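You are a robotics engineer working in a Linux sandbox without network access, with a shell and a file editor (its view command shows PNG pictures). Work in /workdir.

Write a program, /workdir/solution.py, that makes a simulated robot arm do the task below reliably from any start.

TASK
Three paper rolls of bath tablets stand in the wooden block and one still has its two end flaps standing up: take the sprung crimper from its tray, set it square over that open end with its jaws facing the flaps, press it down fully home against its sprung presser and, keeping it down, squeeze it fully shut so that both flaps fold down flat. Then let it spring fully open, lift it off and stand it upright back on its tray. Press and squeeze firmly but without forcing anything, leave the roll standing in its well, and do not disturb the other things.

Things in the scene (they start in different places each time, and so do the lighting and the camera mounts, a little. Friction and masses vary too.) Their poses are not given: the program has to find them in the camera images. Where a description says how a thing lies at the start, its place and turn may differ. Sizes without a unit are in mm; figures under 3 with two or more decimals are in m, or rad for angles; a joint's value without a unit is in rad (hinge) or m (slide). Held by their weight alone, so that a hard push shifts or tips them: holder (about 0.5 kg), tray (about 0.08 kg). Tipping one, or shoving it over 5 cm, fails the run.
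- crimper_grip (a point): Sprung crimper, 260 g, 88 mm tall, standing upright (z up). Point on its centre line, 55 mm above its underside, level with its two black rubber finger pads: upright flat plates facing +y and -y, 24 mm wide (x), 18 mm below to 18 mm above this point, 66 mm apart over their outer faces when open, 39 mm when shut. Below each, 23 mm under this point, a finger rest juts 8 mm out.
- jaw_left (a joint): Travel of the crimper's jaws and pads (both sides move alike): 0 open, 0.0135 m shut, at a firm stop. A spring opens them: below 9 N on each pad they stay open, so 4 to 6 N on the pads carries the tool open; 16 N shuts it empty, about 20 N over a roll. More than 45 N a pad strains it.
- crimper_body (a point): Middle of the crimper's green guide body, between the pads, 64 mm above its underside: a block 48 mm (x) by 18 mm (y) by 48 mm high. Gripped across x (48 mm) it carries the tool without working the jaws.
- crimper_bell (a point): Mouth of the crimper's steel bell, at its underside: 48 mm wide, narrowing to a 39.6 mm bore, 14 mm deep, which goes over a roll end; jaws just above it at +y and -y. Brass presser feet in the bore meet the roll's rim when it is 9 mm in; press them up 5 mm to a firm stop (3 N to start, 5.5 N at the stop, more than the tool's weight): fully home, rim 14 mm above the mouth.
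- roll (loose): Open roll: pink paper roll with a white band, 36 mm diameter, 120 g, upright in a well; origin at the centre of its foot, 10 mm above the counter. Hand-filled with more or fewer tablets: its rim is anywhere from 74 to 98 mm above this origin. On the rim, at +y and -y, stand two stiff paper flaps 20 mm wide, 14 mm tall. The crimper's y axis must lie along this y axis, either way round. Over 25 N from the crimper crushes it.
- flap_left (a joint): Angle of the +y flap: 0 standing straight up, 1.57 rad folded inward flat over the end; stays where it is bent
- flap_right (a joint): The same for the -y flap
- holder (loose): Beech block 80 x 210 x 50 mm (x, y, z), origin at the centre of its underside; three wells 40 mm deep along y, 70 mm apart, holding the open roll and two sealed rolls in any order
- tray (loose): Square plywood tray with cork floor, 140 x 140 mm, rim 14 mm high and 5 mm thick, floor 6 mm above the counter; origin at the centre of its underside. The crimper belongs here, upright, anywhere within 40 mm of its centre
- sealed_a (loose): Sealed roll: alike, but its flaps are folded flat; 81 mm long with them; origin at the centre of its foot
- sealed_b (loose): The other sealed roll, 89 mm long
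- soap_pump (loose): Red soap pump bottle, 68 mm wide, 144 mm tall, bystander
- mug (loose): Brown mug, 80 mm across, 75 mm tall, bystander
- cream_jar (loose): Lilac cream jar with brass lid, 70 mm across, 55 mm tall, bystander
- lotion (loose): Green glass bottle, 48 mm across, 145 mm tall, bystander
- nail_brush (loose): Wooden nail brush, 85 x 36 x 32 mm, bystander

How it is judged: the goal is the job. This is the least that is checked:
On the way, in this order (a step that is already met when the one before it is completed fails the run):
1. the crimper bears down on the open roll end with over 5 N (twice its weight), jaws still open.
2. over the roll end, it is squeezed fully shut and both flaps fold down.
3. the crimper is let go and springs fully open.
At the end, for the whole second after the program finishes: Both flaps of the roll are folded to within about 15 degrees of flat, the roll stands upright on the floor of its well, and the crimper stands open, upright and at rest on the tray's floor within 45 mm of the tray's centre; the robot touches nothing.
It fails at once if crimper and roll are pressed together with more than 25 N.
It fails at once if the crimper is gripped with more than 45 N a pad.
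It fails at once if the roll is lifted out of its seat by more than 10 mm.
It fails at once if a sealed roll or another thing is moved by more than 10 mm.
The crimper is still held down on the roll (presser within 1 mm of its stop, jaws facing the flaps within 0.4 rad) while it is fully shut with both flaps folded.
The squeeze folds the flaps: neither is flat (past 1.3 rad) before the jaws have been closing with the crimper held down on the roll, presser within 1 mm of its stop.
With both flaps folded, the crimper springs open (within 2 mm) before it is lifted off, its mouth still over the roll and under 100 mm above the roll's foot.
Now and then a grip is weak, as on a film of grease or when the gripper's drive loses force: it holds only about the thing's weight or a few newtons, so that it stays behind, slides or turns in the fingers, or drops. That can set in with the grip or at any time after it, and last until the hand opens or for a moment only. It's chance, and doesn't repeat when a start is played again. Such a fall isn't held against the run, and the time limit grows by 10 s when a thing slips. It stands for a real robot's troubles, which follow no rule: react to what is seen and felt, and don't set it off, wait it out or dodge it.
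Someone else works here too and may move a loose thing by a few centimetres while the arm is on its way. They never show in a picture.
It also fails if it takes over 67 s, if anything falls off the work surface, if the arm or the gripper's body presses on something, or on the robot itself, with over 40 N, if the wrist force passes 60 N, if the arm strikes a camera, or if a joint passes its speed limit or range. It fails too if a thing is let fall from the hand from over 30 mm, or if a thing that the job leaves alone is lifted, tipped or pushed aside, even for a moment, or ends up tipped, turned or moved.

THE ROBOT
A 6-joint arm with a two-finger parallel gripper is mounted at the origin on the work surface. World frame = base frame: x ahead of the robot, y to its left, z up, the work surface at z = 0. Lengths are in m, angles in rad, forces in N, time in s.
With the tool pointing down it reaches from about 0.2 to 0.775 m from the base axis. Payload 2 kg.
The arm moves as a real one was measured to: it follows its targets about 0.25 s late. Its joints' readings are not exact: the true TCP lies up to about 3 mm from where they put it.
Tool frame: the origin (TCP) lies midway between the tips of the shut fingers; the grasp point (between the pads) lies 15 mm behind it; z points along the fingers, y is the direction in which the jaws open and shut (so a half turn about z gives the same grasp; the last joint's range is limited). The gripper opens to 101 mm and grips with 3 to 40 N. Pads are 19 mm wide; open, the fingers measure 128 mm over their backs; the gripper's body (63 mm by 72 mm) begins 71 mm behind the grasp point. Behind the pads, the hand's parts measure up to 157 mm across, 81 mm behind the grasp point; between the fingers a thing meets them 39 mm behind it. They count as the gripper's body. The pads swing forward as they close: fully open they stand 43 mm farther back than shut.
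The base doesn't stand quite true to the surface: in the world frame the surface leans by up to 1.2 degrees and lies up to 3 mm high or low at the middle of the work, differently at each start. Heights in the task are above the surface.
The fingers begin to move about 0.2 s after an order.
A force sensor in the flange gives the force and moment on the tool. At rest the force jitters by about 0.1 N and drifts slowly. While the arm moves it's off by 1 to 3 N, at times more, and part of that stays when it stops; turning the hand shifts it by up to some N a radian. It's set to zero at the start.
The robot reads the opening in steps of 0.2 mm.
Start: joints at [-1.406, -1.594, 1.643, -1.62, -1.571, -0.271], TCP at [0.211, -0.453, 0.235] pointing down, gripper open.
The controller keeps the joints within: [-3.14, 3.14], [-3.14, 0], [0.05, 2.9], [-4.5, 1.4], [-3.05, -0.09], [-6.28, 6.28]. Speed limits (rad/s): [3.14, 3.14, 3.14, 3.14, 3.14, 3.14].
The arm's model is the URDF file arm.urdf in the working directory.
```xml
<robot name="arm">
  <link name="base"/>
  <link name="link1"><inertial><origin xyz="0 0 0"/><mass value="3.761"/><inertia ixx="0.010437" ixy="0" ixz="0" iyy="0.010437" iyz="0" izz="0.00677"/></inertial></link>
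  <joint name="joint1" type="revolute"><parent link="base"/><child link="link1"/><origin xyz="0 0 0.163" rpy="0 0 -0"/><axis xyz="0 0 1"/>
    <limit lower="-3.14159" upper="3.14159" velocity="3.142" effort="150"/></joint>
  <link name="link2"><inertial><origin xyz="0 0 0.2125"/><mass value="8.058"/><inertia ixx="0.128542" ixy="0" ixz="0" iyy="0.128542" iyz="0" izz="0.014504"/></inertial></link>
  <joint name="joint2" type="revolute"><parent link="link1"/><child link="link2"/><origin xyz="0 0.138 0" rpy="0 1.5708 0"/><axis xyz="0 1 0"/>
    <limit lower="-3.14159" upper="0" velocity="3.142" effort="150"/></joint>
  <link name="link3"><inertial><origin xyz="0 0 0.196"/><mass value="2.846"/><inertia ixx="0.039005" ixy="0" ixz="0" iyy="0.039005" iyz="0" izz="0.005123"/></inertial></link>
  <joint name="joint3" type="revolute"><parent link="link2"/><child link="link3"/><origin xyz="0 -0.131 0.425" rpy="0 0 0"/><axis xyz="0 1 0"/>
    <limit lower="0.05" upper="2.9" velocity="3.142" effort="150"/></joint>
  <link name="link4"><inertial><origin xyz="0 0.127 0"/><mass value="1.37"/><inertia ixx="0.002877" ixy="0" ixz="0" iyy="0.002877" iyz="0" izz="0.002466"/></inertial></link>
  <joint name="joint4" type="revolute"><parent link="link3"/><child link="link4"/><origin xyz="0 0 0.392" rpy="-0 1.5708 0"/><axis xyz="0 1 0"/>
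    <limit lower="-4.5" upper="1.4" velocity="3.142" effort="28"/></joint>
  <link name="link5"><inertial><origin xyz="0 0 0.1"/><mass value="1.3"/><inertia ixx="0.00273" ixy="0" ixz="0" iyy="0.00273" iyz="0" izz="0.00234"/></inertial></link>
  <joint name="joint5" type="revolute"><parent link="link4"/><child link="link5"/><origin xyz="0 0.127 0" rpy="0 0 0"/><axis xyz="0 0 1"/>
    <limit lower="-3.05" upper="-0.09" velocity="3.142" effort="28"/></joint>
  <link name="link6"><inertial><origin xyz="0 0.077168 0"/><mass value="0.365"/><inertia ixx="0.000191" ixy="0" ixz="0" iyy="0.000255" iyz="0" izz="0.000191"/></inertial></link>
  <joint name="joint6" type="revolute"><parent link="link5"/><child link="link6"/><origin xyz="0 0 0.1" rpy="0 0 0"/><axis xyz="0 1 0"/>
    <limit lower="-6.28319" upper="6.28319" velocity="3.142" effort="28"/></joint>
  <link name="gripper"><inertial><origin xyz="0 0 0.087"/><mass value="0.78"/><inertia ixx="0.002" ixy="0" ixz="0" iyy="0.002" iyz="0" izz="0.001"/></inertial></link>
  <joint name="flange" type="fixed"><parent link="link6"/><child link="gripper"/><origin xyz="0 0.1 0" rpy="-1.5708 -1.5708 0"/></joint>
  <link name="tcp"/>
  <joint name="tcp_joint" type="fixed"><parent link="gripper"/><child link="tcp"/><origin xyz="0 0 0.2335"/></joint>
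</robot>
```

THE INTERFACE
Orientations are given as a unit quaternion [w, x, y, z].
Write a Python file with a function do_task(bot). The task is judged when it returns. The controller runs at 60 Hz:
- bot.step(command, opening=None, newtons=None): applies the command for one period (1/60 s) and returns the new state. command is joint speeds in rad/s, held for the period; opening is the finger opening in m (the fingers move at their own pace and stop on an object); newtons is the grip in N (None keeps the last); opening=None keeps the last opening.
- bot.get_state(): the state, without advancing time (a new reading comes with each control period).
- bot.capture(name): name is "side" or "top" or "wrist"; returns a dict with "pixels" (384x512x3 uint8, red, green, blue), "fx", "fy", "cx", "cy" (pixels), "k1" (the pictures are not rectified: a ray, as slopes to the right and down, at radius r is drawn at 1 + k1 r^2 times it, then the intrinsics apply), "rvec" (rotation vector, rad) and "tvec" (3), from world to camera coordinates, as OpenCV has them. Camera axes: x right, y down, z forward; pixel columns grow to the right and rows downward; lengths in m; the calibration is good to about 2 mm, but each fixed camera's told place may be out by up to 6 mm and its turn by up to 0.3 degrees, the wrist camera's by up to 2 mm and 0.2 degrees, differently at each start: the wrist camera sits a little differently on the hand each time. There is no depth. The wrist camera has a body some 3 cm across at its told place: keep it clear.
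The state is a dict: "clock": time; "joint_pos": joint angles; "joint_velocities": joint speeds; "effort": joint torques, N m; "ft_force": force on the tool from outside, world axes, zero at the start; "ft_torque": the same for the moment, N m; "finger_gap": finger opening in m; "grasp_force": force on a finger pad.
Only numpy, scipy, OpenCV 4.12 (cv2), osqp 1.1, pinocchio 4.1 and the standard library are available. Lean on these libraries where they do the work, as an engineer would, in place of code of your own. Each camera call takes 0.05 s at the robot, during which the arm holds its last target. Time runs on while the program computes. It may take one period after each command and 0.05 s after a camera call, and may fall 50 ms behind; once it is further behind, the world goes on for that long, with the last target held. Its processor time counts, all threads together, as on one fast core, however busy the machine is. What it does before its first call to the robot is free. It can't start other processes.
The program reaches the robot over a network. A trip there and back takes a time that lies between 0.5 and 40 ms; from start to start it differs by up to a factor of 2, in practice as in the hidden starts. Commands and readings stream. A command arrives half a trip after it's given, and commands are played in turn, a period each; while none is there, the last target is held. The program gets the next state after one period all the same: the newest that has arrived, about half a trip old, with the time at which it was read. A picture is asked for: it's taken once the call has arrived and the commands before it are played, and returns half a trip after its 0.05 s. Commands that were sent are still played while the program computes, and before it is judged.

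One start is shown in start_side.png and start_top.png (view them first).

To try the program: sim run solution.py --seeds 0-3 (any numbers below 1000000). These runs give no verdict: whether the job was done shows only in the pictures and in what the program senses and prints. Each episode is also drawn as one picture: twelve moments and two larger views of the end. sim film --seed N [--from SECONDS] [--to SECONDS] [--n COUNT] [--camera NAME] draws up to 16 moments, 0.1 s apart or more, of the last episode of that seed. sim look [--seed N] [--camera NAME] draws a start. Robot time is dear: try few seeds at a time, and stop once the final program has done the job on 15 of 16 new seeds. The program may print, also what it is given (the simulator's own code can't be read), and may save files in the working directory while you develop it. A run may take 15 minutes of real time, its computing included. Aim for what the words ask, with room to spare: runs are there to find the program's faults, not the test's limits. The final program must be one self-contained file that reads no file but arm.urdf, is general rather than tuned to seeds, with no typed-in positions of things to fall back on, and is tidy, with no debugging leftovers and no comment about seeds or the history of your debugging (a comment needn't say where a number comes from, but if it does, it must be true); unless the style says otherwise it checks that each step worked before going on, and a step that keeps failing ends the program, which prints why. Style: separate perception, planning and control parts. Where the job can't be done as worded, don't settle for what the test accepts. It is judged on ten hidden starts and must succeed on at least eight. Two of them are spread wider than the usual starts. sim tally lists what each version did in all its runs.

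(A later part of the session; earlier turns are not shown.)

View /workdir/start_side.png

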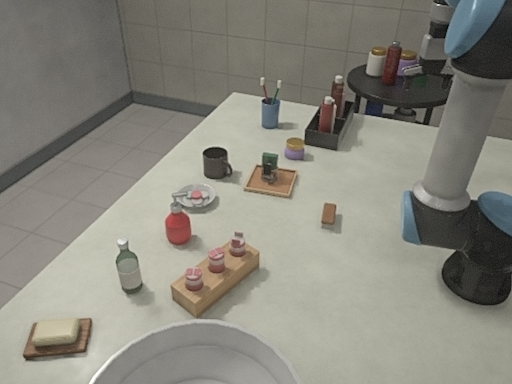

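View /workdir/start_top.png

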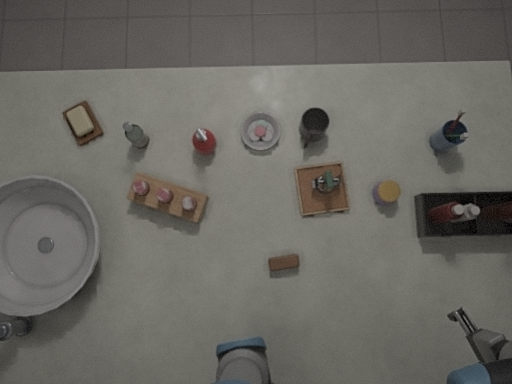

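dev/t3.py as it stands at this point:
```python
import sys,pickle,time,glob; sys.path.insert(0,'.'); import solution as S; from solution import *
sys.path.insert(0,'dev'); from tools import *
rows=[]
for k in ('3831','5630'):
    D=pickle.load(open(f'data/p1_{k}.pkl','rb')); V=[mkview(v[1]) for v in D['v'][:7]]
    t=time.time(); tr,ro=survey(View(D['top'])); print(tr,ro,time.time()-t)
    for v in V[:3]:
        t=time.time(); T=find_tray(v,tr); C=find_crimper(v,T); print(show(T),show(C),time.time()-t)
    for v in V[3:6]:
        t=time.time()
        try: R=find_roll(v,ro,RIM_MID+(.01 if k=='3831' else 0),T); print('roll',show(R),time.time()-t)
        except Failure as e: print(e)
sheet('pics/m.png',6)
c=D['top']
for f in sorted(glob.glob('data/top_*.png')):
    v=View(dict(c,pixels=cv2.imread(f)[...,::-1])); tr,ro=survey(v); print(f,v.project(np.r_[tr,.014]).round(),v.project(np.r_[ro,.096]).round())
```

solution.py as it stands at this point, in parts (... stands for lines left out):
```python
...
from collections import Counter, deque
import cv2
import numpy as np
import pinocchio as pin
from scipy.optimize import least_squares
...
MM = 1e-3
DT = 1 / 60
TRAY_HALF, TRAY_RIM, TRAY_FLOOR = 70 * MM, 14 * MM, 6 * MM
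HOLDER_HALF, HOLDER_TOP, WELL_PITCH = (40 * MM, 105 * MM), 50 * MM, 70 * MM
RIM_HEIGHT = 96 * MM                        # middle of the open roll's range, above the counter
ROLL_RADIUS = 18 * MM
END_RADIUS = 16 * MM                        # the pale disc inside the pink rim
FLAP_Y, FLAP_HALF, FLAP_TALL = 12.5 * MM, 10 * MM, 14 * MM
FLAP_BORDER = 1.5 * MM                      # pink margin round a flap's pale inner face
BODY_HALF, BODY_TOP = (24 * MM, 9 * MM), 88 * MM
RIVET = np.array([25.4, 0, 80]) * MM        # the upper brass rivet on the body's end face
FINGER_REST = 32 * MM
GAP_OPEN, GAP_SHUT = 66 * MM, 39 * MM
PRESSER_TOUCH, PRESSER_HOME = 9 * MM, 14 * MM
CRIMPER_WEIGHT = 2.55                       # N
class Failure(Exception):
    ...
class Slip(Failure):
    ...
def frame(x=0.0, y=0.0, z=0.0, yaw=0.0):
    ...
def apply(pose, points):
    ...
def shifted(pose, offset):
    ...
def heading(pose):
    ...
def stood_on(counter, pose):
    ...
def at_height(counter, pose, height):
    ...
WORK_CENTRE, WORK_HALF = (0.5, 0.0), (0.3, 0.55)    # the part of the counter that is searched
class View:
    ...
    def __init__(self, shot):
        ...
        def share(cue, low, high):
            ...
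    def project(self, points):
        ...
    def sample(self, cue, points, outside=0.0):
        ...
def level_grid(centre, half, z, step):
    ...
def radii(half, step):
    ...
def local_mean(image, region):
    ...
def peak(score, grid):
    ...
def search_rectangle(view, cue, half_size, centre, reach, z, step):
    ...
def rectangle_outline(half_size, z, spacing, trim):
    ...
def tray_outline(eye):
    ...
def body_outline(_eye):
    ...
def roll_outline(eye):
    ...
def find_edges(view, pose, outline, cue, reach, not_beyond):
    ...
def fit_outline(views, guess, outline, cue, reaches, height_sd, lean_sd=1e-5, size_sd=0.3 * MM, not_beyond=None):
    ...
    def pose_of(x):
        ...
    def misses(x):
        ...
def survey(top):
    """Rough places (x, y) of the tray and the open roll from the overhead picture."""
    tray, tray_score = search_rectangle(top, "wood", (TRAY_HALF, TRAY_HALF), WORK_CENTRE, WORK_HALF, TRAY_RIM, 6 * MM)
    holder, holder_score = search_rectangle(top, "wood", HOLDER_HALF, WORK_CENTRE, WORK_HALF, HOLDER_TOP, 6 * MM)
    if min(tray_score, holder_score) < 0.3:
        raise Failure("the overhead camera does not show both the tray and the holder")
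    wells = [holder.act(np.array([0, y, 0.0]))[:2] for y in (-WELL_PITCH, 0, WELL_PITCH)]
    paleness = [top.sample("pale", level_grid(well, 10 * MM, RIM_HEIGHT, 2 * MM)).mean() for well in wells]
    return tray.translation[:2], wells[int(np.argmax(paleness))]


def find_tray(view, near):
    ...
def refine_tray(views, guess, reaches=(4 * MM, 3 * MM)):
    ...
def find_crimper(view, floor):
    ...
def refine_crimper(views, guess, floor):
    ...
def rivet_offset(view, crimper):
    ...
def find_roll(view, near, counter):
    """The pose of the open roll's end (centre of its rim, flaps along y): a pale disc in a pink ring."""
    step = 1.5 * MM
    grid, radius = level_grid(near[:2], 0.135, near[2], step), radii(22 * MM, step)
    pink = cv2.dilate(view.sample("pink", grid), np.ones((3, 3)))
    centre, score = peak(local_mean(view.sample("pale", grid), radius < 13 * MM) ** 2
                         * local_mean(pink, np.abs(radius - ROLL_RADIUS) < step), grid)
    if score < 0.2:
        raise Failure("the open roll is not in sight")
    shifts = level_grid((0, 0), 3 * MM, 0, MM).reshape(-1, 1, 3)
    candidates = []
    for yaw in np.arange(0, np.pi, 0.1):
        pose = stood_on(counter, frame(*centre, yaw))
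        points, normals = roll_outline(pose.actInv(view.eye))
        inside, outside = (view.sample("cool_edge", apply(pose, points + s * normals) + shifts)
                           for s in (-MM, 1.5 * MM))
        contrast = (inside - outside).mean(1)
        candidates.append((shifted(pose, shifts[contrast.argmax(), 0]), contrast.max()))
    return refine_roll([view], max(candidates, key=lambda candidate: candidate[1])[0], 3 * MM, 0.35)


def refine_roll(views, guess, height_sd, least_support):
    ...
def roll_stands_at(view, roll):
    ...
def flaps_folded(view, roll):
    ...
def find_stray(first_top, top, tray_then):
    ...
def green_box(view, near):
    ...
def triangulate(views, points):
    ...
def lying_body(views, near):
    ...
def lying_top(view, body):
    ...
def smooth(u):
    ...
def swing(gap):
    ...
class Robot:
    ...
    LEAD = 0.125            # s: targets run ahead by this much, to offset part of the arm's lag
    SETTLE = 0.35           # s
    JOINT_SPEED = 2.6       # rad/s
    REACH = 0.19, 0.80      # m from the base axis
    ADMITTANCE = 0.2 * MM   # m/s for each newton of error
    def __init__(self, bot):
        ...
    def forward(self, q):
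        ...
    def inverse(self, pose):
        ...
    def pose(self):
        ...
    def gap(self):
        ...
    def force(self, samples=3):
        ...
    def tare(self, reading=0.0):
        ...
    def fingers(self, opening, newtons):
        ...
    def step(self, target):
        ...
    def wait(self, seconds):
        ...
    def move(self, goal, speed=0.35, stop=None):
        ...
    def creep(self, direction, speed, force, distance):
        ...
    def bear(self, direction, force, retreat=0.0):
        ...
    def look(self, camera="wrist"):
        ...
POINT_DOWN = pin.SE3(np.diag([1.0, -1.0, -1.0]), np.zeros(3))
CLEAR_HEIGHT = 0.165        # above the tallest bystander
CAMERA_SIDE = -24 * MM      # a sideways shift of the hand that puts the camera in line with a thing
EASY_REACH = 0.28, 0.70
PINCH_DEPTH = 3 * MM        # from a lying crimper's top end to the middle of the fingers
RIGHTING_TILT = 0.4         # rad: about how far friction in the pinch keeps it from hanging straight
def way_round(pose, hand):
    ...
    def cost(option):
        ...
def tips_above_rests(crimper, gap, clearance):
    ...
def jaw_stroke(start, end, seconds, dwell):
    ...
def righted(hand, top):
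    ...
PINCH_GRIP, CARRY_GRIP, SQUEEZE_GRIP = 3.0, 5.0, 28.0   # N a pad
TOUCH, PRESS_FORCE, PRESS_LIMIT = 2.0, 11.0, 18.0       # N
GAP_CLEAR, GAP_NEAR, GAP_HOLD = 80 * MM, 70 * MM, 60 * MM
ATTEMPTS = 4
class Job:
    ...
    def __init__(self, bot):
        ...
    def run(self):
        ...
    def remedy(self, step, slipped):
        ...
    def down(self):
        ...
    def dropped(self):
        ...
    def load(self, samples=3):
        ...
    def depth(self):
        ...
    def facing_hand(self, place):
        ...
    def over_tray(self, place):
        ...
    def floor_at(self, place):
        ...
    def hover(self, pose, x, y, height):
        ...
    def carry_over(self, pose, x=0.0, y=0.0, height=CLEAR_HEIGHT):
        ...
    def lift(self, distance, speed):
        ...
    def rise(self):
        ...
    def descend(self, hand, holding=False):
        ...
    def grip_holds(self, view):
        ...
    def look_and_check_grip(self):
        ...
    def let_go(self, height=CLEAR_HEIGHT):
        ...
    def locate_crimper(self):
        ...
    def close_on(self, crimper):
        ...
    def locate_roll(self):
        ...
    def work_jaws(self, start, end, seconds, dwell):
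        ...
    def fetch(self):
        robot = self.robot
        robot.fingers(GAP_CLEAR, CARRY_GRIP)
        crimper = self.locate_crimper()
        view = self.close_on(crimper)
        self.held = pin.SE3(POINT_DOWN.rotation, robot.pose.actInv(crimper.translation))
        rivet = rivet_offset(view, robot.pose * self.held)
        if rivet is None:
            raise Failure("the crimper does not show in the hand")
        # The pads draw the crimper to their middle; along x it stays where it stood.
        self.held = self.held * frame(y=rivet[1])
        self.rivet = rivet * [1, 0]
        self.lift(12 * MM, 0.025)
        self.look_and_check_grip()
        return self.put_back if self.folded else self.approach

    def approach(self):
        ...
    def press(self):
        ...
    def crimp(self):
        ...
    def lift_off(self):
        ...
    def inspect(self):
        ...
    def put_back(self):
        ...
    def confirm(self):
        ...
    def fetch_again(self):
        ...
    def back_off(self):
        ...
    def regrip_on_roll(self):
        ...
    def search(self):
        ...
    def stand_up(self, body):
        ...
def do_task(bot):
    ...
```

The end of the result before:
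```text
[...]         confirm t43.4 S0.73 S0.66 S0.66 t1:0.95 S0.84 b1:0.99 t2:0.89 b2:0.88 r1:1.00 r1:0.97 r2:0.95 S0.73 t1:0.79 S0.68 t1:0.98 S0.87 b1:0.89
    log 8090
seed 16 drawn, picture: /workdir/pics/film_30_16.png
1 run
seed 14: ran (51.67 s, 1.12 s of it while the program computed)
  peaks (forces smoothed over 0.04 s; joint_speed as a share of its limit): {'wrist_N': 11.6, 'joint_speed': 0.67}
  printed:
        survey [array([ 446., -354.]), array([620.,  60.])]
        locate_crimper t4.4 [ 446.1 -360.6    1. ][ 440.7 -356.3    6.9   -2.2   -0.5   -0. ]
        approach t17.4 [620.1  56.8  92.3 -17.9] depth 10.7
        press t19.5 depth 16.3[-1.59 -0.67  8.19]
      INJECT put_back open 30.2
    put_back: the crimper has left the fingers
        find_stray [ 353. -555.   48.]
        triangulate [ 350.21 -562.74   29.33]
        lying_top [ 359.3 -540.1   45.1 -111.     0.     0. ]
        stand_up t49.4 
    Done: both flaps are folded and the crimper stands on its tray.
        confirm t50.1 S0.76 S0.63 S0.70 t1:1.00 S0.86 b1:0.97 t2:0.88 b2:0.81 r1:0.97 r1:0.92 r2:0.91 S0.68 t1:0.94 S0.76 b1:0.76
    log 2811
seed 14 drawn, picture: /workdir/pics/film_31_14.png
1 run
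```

```bash
cd /workdir; python - <<'E'
import sys,pickle,glob,cv2,numpy as np; import solution as S
np.set_printoptions(precision=3,suppress=True)
log,shots=pickle.load(open('data/r_8090.pkl','rb')); cv2.imwrite('pics/m.png',cv2.resize(shots[-1][2]['pixels'][...,::-1],None,fx=2.5,fy=2.5,interpolation=cv2.INTER_CUBIC))
pk=S.peak
for f in sorted(glob.glob('data/r_*.pkl')):
    log,shots=pickle.load(open(f,'rb'))
    if len(shots)<12 or shots[9][0]!='wrist': continue
    c=shots[8][2]; m=np.median(c['pixels'][:200].reshape(-1,3),0); tr,ro=S.survey(S.View(shots[0][2])); out=[]
    for gain in ((1,1,1),(1.06,1,.92),(.94,1,1.08),(1.04,.97,1.04),(.97,1.04,.97)):
        sc=[]
        def spy(a,b): r=pk(a,b); sc.append(r[1]); return r
        v=S.View(dict(c,pixels=c['pixels']*np.array(gain))); S.peak=spy
        try: S.find_roll(v,np.r_[ro,.096],S.frame())
        except S.Failure: sc[0]*=-1
        S.peak=pk; out.append(sc[0])
    print(f[7:11],m,m/m[1],np.array(out))
E
```

View /workdir/pics/m.png

```text
0042 [132. 127. 127.] [1.039 1.    1.   ] [0.749 0.644 0.755 0.688 0.356]
0899 [142. 138. 137.] [1.029 1.    0.993] [-0. -0. -0. -0. -0.]
1262 [162. 154. 146.] [1.052 1.    0.948] [0.68  0.503 0.705 0.581 0.222]
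1420 [154. 132. 120.] [1.167 1.    0.909] [0.757 0.668 0.766 0.73  0.428]
1503 [140. 137. 136.] [1.022 1.    0.993] [0.783 0.729 0.812 0.811 0.504]
2110 [155. 150. 147.] [1.033 1.    0.98 ] [0.72  0.564 0.754 0.583 0.37 ]
2811 [155. 152. 150.] [1.02  1.    0.987] [ 0.464  0.36   0.487  0.516 -0.192]
4335 [150. 146. 142.] [1.027 1.    0.973] [0.621 0.593 0.627 0.764 0.233]
4864 [150. 146. 145.] [1.027 1.    0.993] [ 0.532  0.463  0.533  0.647 -0.113]
5032 [149. 146. 141.] [1.021 1.    0.966] [0.573 0.527 0.583 0.675 0.269]
7060 [149. 140. 134.] [1.064 1.    0.957] [0.807 0.7   0.808 0.719 0.358]
8090 [155. 152. 149.] [1.02 1.   0.98] [ 0.541  0.456  0.56   0.563 -0.199]
9185 [134. 113. 105.] [1.186 1.    0.929] [ 0.568  0.531  0.571  0.808 -0.157]
9384 [158. 155. 155.] [1.019 1.    1.   ] [0.731 0.599 0.749 0.604 0.423]
```

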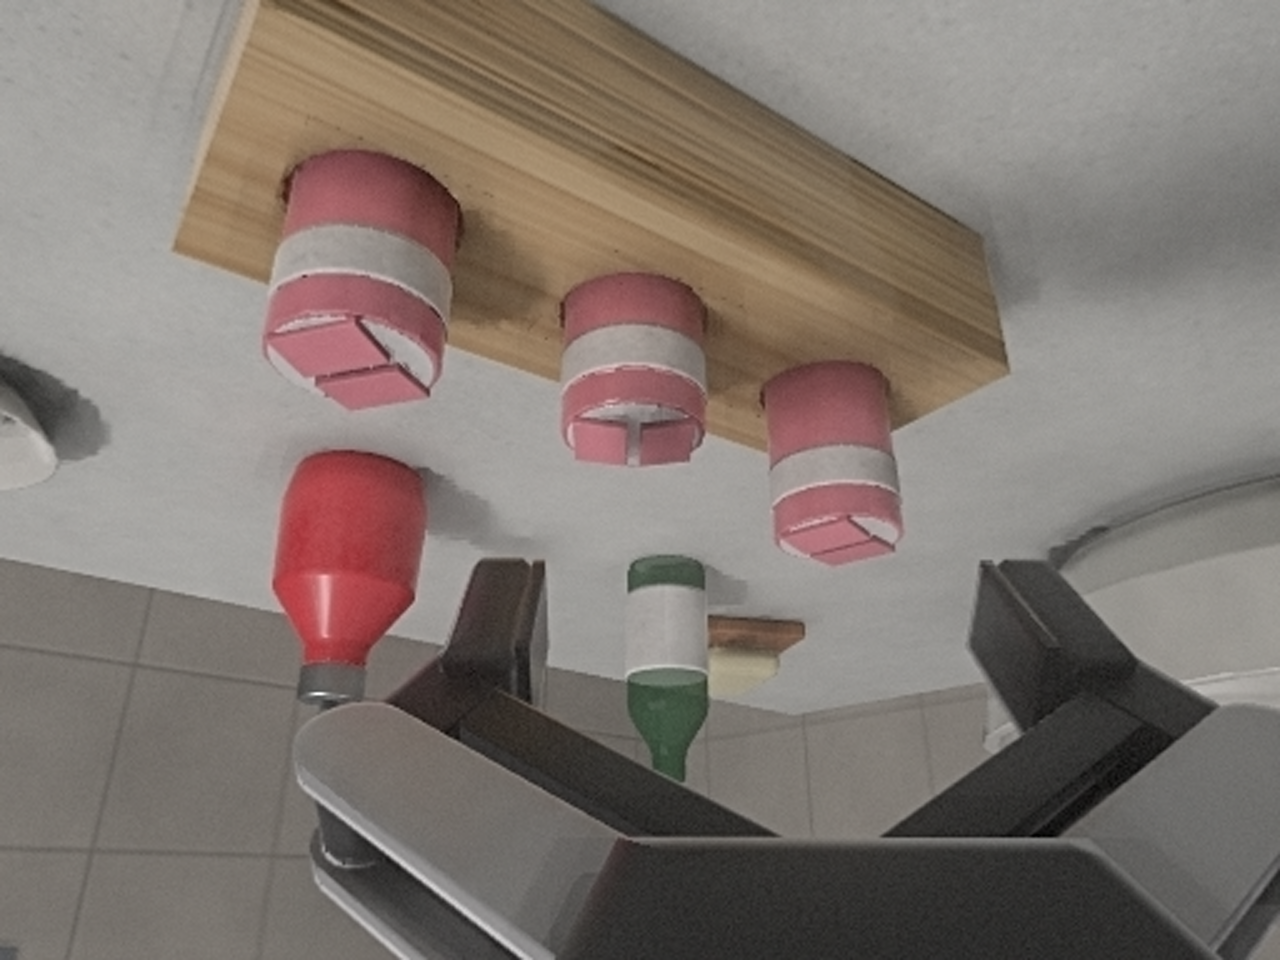

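```bash
cd /workdir; python - <<'E'
s=open('solution.py').read()
s=s.replace('''    paleness = [top.sample("pale", level_grid(well, 10 * MM, RIM_HEIGHT, 2 * MM)).mean() for well in wells]
    return tray.translation[:2], wells[int(np.argmax(paleness))]''','''    least_pink = max(wells, key=lambda w: top.sample("cool_edge", level_grid(w, 10 * MM, RIM_HEIGHT, 2 * MM)).mean())
    return tray.translation[:2], least_pink''')
s=s.replace('''    if score < 0.2:
        raise Failure("the open roll''','''    if score < 0.15:
        raise Failure("the open roll''')
s=s.replace('''        return self.put_back if self.folded else self.approach

    def approach''','''        if self.folded:
            return self.put_back
        return self.inspect if self.squeezed else self.approach

    def approach''')
open('solution.py','w').write(s)
E
python - <<'E'
import sys,pickle,glob,cv2,numpy as np; import solution as S
c=pickle.load(open('data/p1_3831.pkl','rb'))['top']
for f in sorted(glob.glob('data/top_*.png')):
    v=S.View(dict(c,pixels=cv2.imread(f)[...,::-1])); print(v.project(np.r_[S.survey(v)[1],.096]).round(),end='')
print()
for k in ('1503','4335','7060','1262','1420','5032','9384','8090','2811','8112'):
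    log,_=pickle.load(open(f'data/r_{k}.pkl','rb')); i=[j for j,l in enumerate(log) if (l[3] or 0)>20]
    o=np.array([log[j][2] for j in i]); g=np.array([log[j][0]['finger_gap'] for j in i]); f=np.array([log[j][0]['ft_force'][2] for j in i])
    d=g-np.r_[np.full(15,.066),o][:len(o)].clip(.039); print(k,'lag %.2f'%(d.max()*1e3),'Fz range %.1f %.1f'%(f.min()-np.median(f)+11,f.max()-np.median(f)+11),'gmax %.1f'%max(l[0]['grasp_force'] for l in log))
E
awk 'length>120' solution.py; sim run solution.py --seeds 100-105
```

```text
[234. 242.][142. 190.][155. 206.][280. 204.][203. 179.][224. 168.][238. 177.][254. 208.][244. 204.][183. 202.][229. 201.][209. 181.][198. 199.][219. 251.]
1503 lag 1.07 Fz range 5.0 13.8 gmax 22.0
4335 lag 1.07 Fz range 5.8 13.8 gmax 22.2
7060 lag 1.07 Fz range 5.5 14.1 gmax 22.5
1262 lag 1.07 Fz range 5.3 14.7 gmax 22.2
1420 lag 1.07 Fz range 5.2 13.7 gmax 21.7
5032 lag 1.07 Fz range 5.5 14.4 gmax 21.9
9384 lag 1.07 Fz range 5.3 14.2 gmax 24.2
8090 lag 1.28 Fz range 6.0 15.0 gmax 24.4
2811 lag 1.28 Fz range 5.8 13.8 gmax 24.1
8112 lag 1.07 Fz range 5.7 14.0 gmax 24.0
seed 100: ran (40.94 s, 0.97 s of it while the program computed)
  peaks (forces smoothed over 0.04 s; joint_speed as a share of its limit): {'wrist_N': 13.09, 'joint_speed': 0.68}
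  printed:
    Done: both flaps are folded and the crimper stands on its tray.
seed 101: ran (40.4 s, 0.96 s of it while the program computed)
  peaks (forces smoothed over 0.04 s; joint_speed as a share of its limit): {'wrist_N': 13.66, 'joint_speed': 0.71}
  printed:
    Done: both flaps are folded and the crimper stands on its tray.
seed 102: ran (40.33 s, 1.02 s of it while the program computed)
  peaks (forces smoothed over 0.04 s; joint_speed as a share of its limit): {'wrist_N': 13.3, 'joint_speed': 0.62}
  printed:
    Done: both flaps are folded and the crimper stands on its tray.
seed 103: ran (39.89 s, 1.0 s of it while the program computed)
  peaks (forces smoothed over 0.04 s; joint_speed as a share of its limit): {'wrist_N': 13.07, 'joint_speed': 0.63}
  printed:
    Done: both flaps are folded and the crimper stands on its tray.
seed 104: ran (40.48 s, 0.82 s of it while the program computed)
  peaks (forces smoothed over 0.04 s; joint_speed as a share of its limit): {'wrist_N': 12.46, 'joint_speed': 0.63}
  printed:
    Done: both flaps are folded and the crimper stands on its tray.
seed 105: ran (40.98 s, 0.59 s of it while the program computed)
  peaks (forces smoothed over 0.04 s; joint_speed as a share of its limit): {'wrist_N': 12.3, 'joint_speed': 0.67}
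  printed:
    Done: both flaps are folded and the crimper stands on its tray.
seed 100 drawn, picture: /workdir/pics/film_37_100.png
seed 101 drawn, picture: /workdir/pics/film_37_101.png
seed 102 drawn, picture: /workdir/pics/film_37_102.png
seed 103 drawn, picture: /workdir/pics/film_37_103.png
seed 104 drawn, picture: /workdir/pics/film_37_104.png
seed 105 drawn, picture: /workdir/pics/film_37_105.png
6 run
```

```bash
cd /workdir; python - <<'E'
import pickle,numpy as np
for k in ('1503','4335','7060','1262','1420','5032','9384','8090','2811','8112'):
    log,_=pickle.load(open(f'data/r_{k}.pkl','rb')); i=[j for j,l in enumerate(log) if (l[3] or 0)>20]
    g=np.array([log[j][0]['finger_gap'] for j in i]); f=np.array([log[j][0]['ft_force'][2] for j in i]); f=f-np.median(f)+11
    print(k,'min at gap %.1f, t %.1f'%(g[f.argmin()]*1e3,f.argmin()/60),'| min while jaws are in %.1f'%f[g<.065].min())
E
sim run solution.py --seeds 106-110 | grep -v drawn
```

```text
1503 min at gap 67.4, t 6.8 | min while jaws are in 8.1
4335 min at gap 66.7, t 6.6 | min while jaws are in 8.0
7060 min at gap 67.2, t 6.8 | min while jaws are in 8.1
1262 min at gap 67.4, t 6.9 | min while jaws are in 7.5
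1420 min at gap 67.2, t 6.7 | min while jaws are in 8.3
5032 min at gap 67.4, t 7.0 | min while jaws are in 7.7
9384 min at gap 67.2, t 6.8 | min while jaws are in 7.9
8090 min at gap 67.2, t 6.8 | min while jaws are in 7.2
2811 min at gap 67.2, t 6.7 | min while jaws are in 7.8
8112 min at gap 67.4, t 6.8 | min while jaws are in 8.0
seed 106: ran (40.98 s, 1.1 s of it while the program computed)
  peaks (forces smoothed over 0.04 s; joint_speed as a share of its limit): {'wrist_N': 12.23, 'joint_speed': 0.63}
  printed:
    Done: both flaps are folded and the crimper stands on its tray.
seed 107: ran (41.24 s, 1.22 s of it while the program computed)
  peaks (forces smoothed over 0.04 s; joint_speed as a share of its limit): {'wrist_N': 14.63, 'joint_speed': 0.65}
  printed:
    Done: both flaps are folded and the crimper stands on its tray.
seed 108: ran (40.56 s, 1.11 s of it while the program computed)
  peaks (forces smoothed over 0.04 s; joint_speed as a share of its limit): {'wrist_N': 13.12, 'joint_speed': 0.64}
  printed:
    Done: both flaps are folded and the crimper stands on its tray.
seed 109: ran (41.08 s, 1.35 s of it while the program computed)
  peaks (forces smoothed over 0.04 s; joint_speed as a share of its limit): {'wrist_N': 15.77, 'joint_speed': 0.71}
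  printed:
    Done: both flaps are folded and the crimper stands on its tray.
seed 110: ran (42.04 s, 0.84 s of it while the program computed)
  peaks (forces smoothed over 0.04 s; joint_speed as a share of its limit): {'wrist_N': 12.18, 'joint_speed': 0.67}
  printed:
    Done: both flaps are folded and the crimper stands on its tray.
5 run
```

```bash
cd /workdir; sim run solution.py --seeds 111-115 | grep -v drawn; python - <<'E'
import cv2,glob,numpy as np
T=[]
for s in range(100,116):
    im=cv2.imread(glob.glob(f'pics/film_*_{s}.png')[0])
    a=cv2.resize(im[60:200,60:240],(315,245),interpolation=cv2.INTER_CUBIC); b=cv2.resize(im[510:650,960:1140],(315,245),interpolation=cv2.INTER_CUBIC)
    t=np.hstack([a,b,cv2.resize(im[770:1000,680:1100],(447,245))]); cv2.putText(t,str(s),(4,20),0,.7,(0,255,255),2); T.append(t)
cv2.imwrite('pics/m.png',np.vstack([np.hstack(T[i:i+2]) for i in range(0,16,2)]))
E
sim tally | tail -8
```

View /workdir/pics/m.png

```text
seed 111: ran (41.63 s, 1.43 s of it while the program computed)
  peaks (forces smoothed over 0.04 s; joint_speed as a share of its limit): {'wrist_N': 12.87, 'joint_speed': 0.68}
  printed:
    Done: both flaps are folded and the crimper stands on its tray.
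seed 112: ran (41.83 s, 1.11 s of it while the program computed)
  peaks (forces smoothed over 0.04 s; joint_speed as a share of its limit): {'wrist_N': 15.76, 'joint_speed': 0.65}
  printed:
    Done: both flaps are folded and the crimper stands on its tray.
seed 113: ran (41.73 s, 1.3 s of it while the program computed)
  peaks (forces smoothed over 0.04 s; joint_speed as a share of its limit): {'wrist_N': 15.22, 'joint_speed': 0.61}
  printed:
    Done: both flaps are folded and the crimper stands on its tray.
seed 114: ran (40.33 s, 0.91 s of it while the program computed)
  peaks (forces smoothed over 0.04 s; joint_speed as a share of its limit): {'wrist_N': 12.73, 'joint_speed': 0.71}
  printed:
    Done: both flaps are folded and the crimper stands on its tray.
seed 115: ran (42.68 s, 0.9 s of it while the program computed)
  peaks (forces smoothed over 0.04 s; joint_speed as a share of its limit): {'wrist_N': 13.44, 'joint_speed': 0.68}
  printed:
    Done: both flaps are folded and the crimper stands on its tray.
5 run
version 13, dev/try_12-14.py: 3 runs, on seeds 12-14; peak wrist force 60 N, highest fall 96 mm, largest shift of a thing to be left alone 2 mm
version 14, dev/try_15.py: 1 runs, on seeds 15; peak wrist force 6 N, highest fall 79 mm, largest shift of a thing to be left alone 0 mm
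version 15, dev/try_14.py: 1 runs, on seeds 14; peak wrist force 20 N, highest fall 110 mm, largest shift of a thing to be left alone 0 mm
version 16, dev/try_12.py: 1 runs, on seeds 12; peak wrist force 12 N, highest fall 96 mm, largest shift of a thing to be left alone 1 mm
version 17, dev/try_17.py: 1 runs, on seeds 17; peak wrist force 13 N, highest fall 0 mm, largest shift of a thing to be left alone 0 mm
version 18, dev/try_16.py: 1 runs, on seeds 16; peak wrist force 12 N, highest fall 0 mm, largest shift of a thing to be left alone 0 mm
version 19, dev/try_14.py: 1 runs, on seeds 14; peak wrist force 12 N, highest fall 112 mm, largest shift of a thing to be left alone 0 mm
version 20, solution.py as it stands: 16 runs, on seeds 100-115; peak wrist force 16 N, highest fall 0 mm, largest shift of a thing to be left alone 0 mm
```

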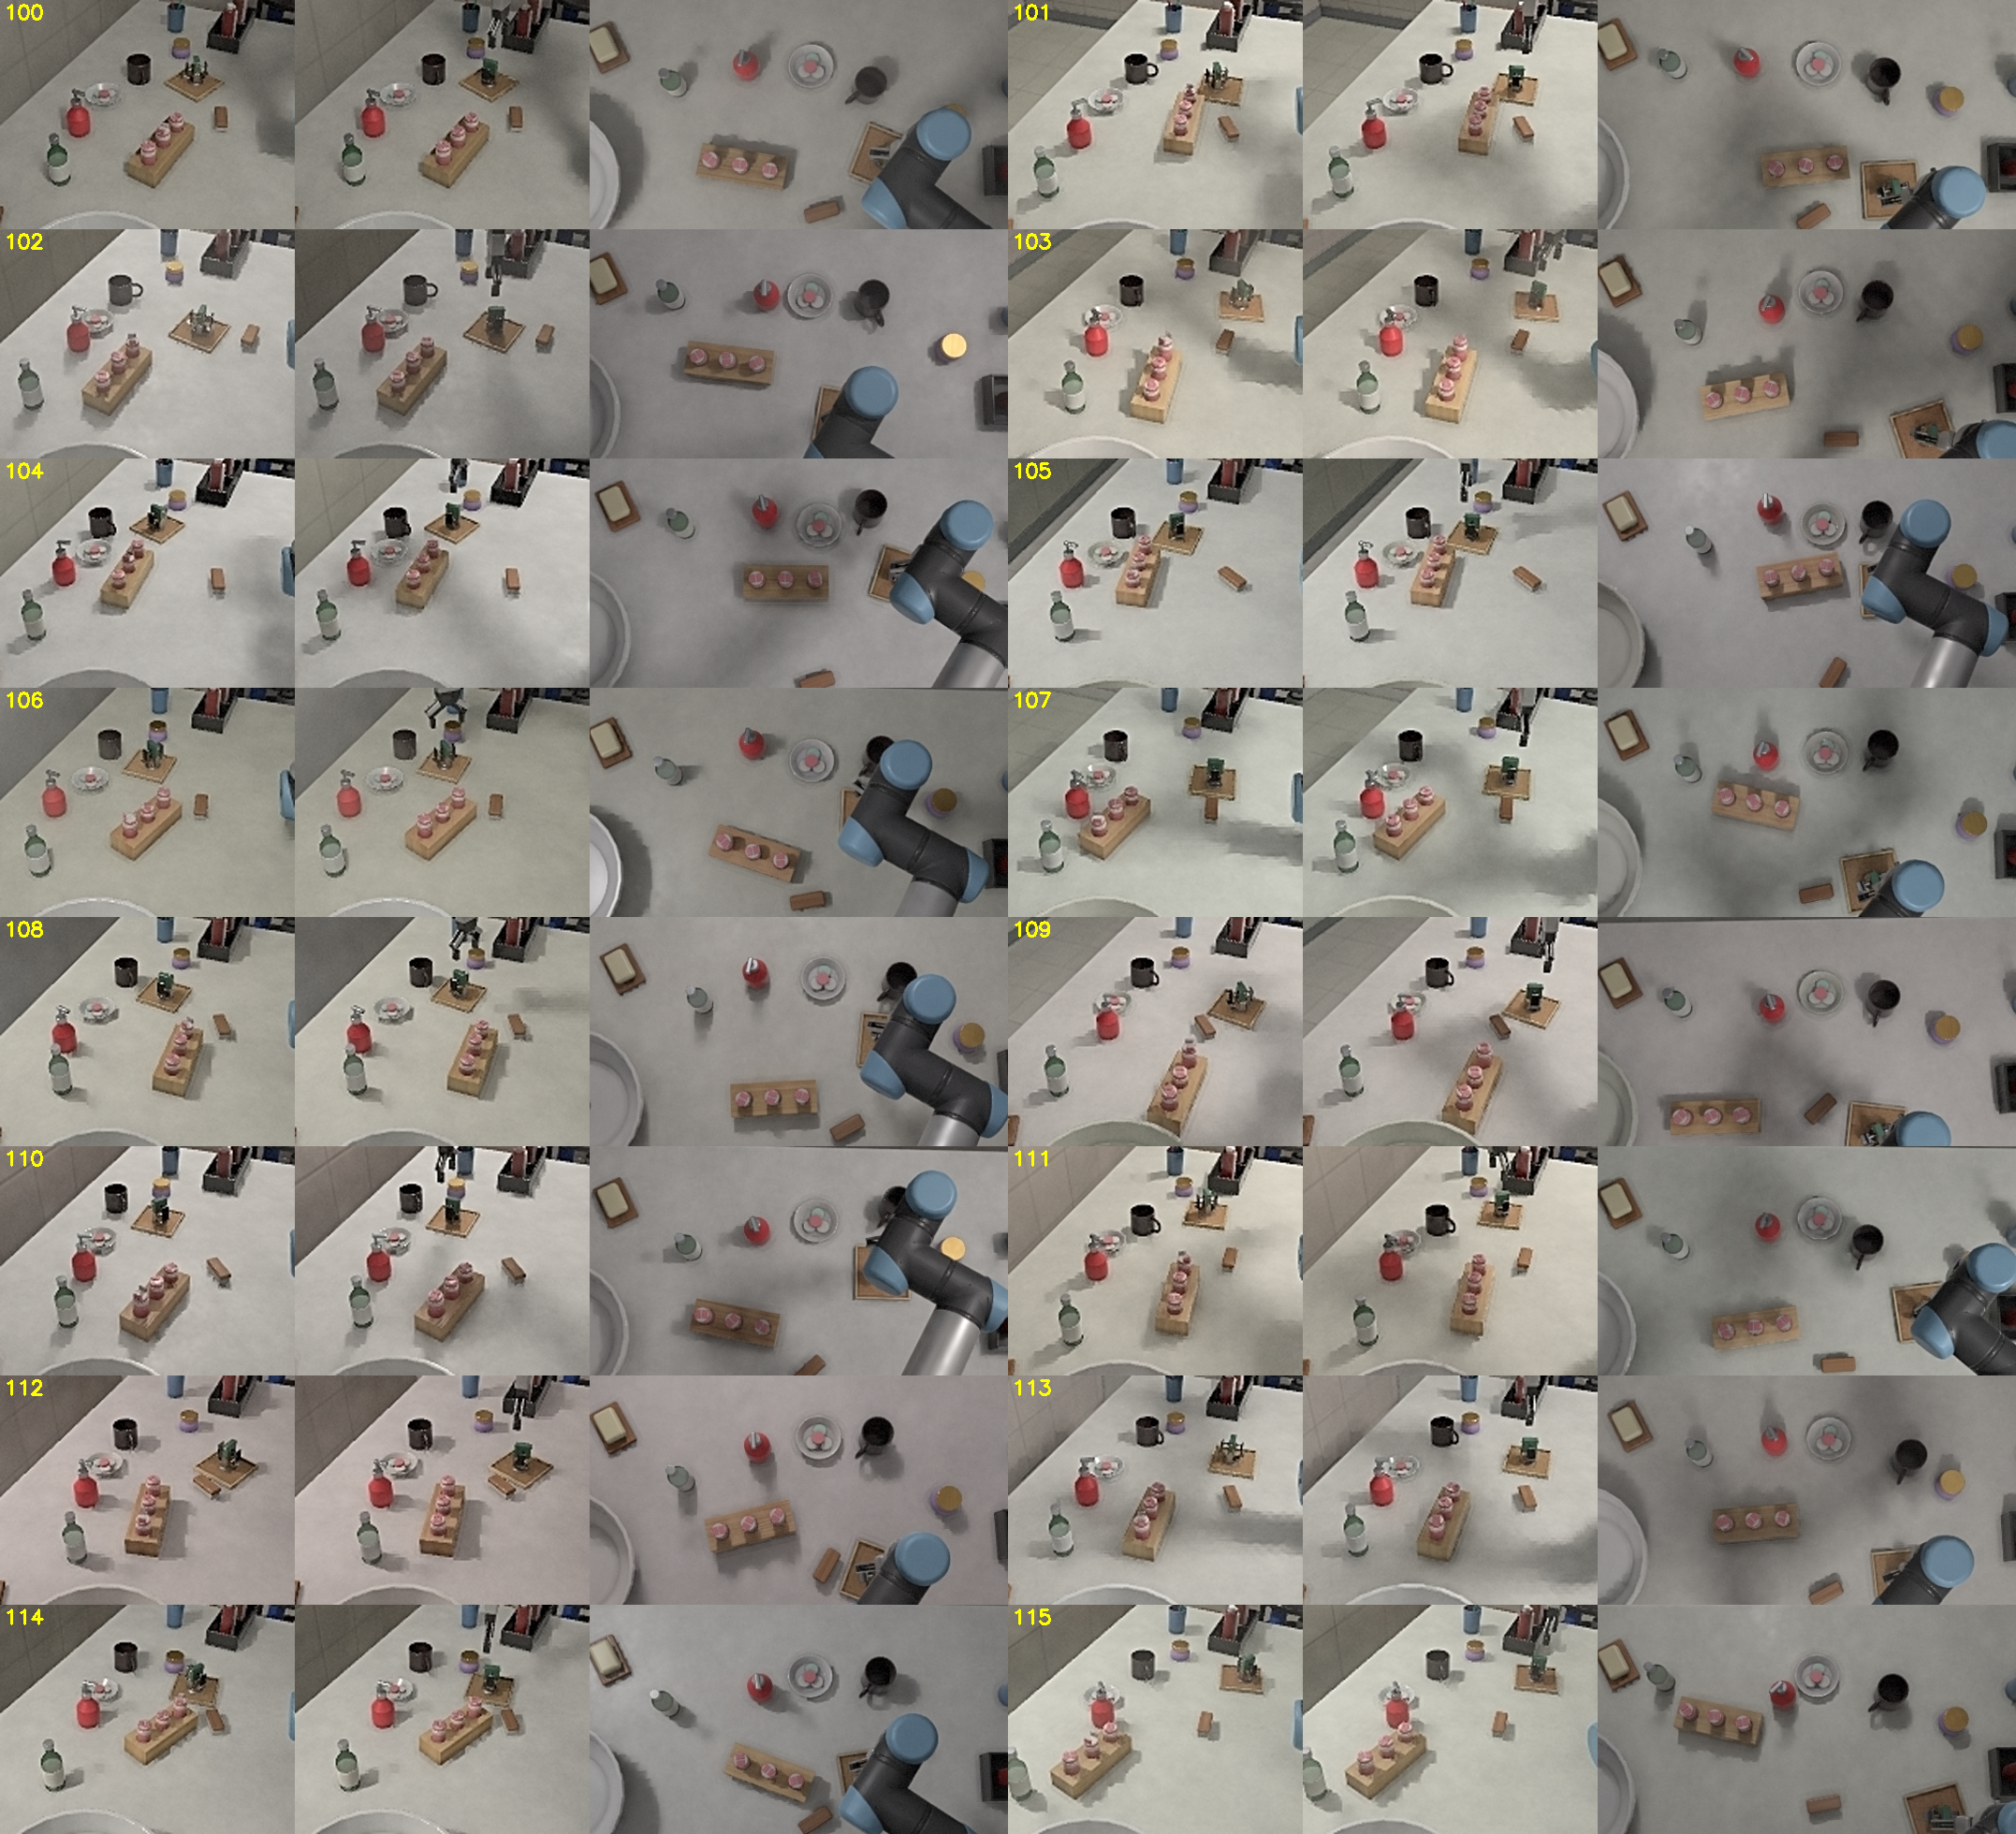

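```bash
cd /workdir; sim tally; python - <<'E'
import ast,re
s=open('solution.py').read(); t=ast.parse(s)
names={n.name for n in ast.walk(t) if isinstance(n,(ast.FunctionDef,ast.ClassDef))}|set(re.findall(r'\b[A-Z_]{3,}\b',s))
print('used once:',[n for n in names if len(re.findall(r'\b'+n+r'\b',s))==1], len(s.splitlines()),'lines')
E
grep -n "print(\|seed\|open(" solution.py
```

```text
versions 1-8: 18 runs
version 9, dev/try_4.py: 1 runs, on seeds 4; peak wrist force 7 N, highest fall 85 mm, largest shift of a thing to be left alone 3 mm
version 10, dev/try_5.py: 1 runs, on seeds 5; peak wrist force 5 N, highest fall 79 mm, largest shift of a thing to be left alone 3 mm
version 11, dev/try_5.py: 1 runs, on seeds 5; peak wrist force 5 N, highest fall 42 mm, largest shift of a thing to be left alone 3 mm
version 12, dev/try_3.py: 1 runs, on seeds 3; peak wrist force 14 N, highest fall 76 mm, largest shift of a thing to be left alone 0 mm
version 13, dev/try_12-14.py: 3 runs, on seeds 12-14; peak wrist force 60 N, highest fall 96 mm, largest shift of a thing to be left alone 2 mm
version 14, dev/try_15.py: 1 runs, on seeds 15; peak wrist force 6 N, highest fall 79 mm, largest shift of a thing to be left alone 0 mm
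version 15, dev/try_14.py: 1 runs, on seeds 14; peak wrist force 20 N, highest fall 110 mm, largest shift of a thing to be left alone 0 mm
version 16, dev/try_12.py: 1 runs, on seeds 12; peak wrist force 12 N, highest fall 96 mm, largest shift of a thing to be left alone 1 mm
version 17, dev/try_17.py: 1 runs, on seeds 17; peak wrist force 13 N, highest fall 0 mm, largest shift of a thing to be left alone 0 mm
version 18, dev/try_16.py: 1 runs, on seeds 16; peak wrist force 12 N, highest fall 0 mm, largest shift of a thing to be left alone 0 mm
version 19, dev/try_14.py: 1 runs, on seeds 14; peak wrist force 12 N, highest fall 112 mm, largest shift of a thing to be left alone 0 mm
version 20, solution.py as it stands: 16 runs, on seeds 100-115; peak wrist force 16 N, highest fall 0 mm, largest shift of a thing to be left alone 0 mm
used once: ['TCP', 'do_task', 'MORPH_OPEN', 'INTER_LINEAR'] 901 lines
577:                print(f"{step.__name__}: {failure}")
752:        print("approach: the crimper has slid onto the roll")
826:        print("Done: both flaps are folded and the crimper stands on its tray.")
901:        print("Stopped:", failure)
```

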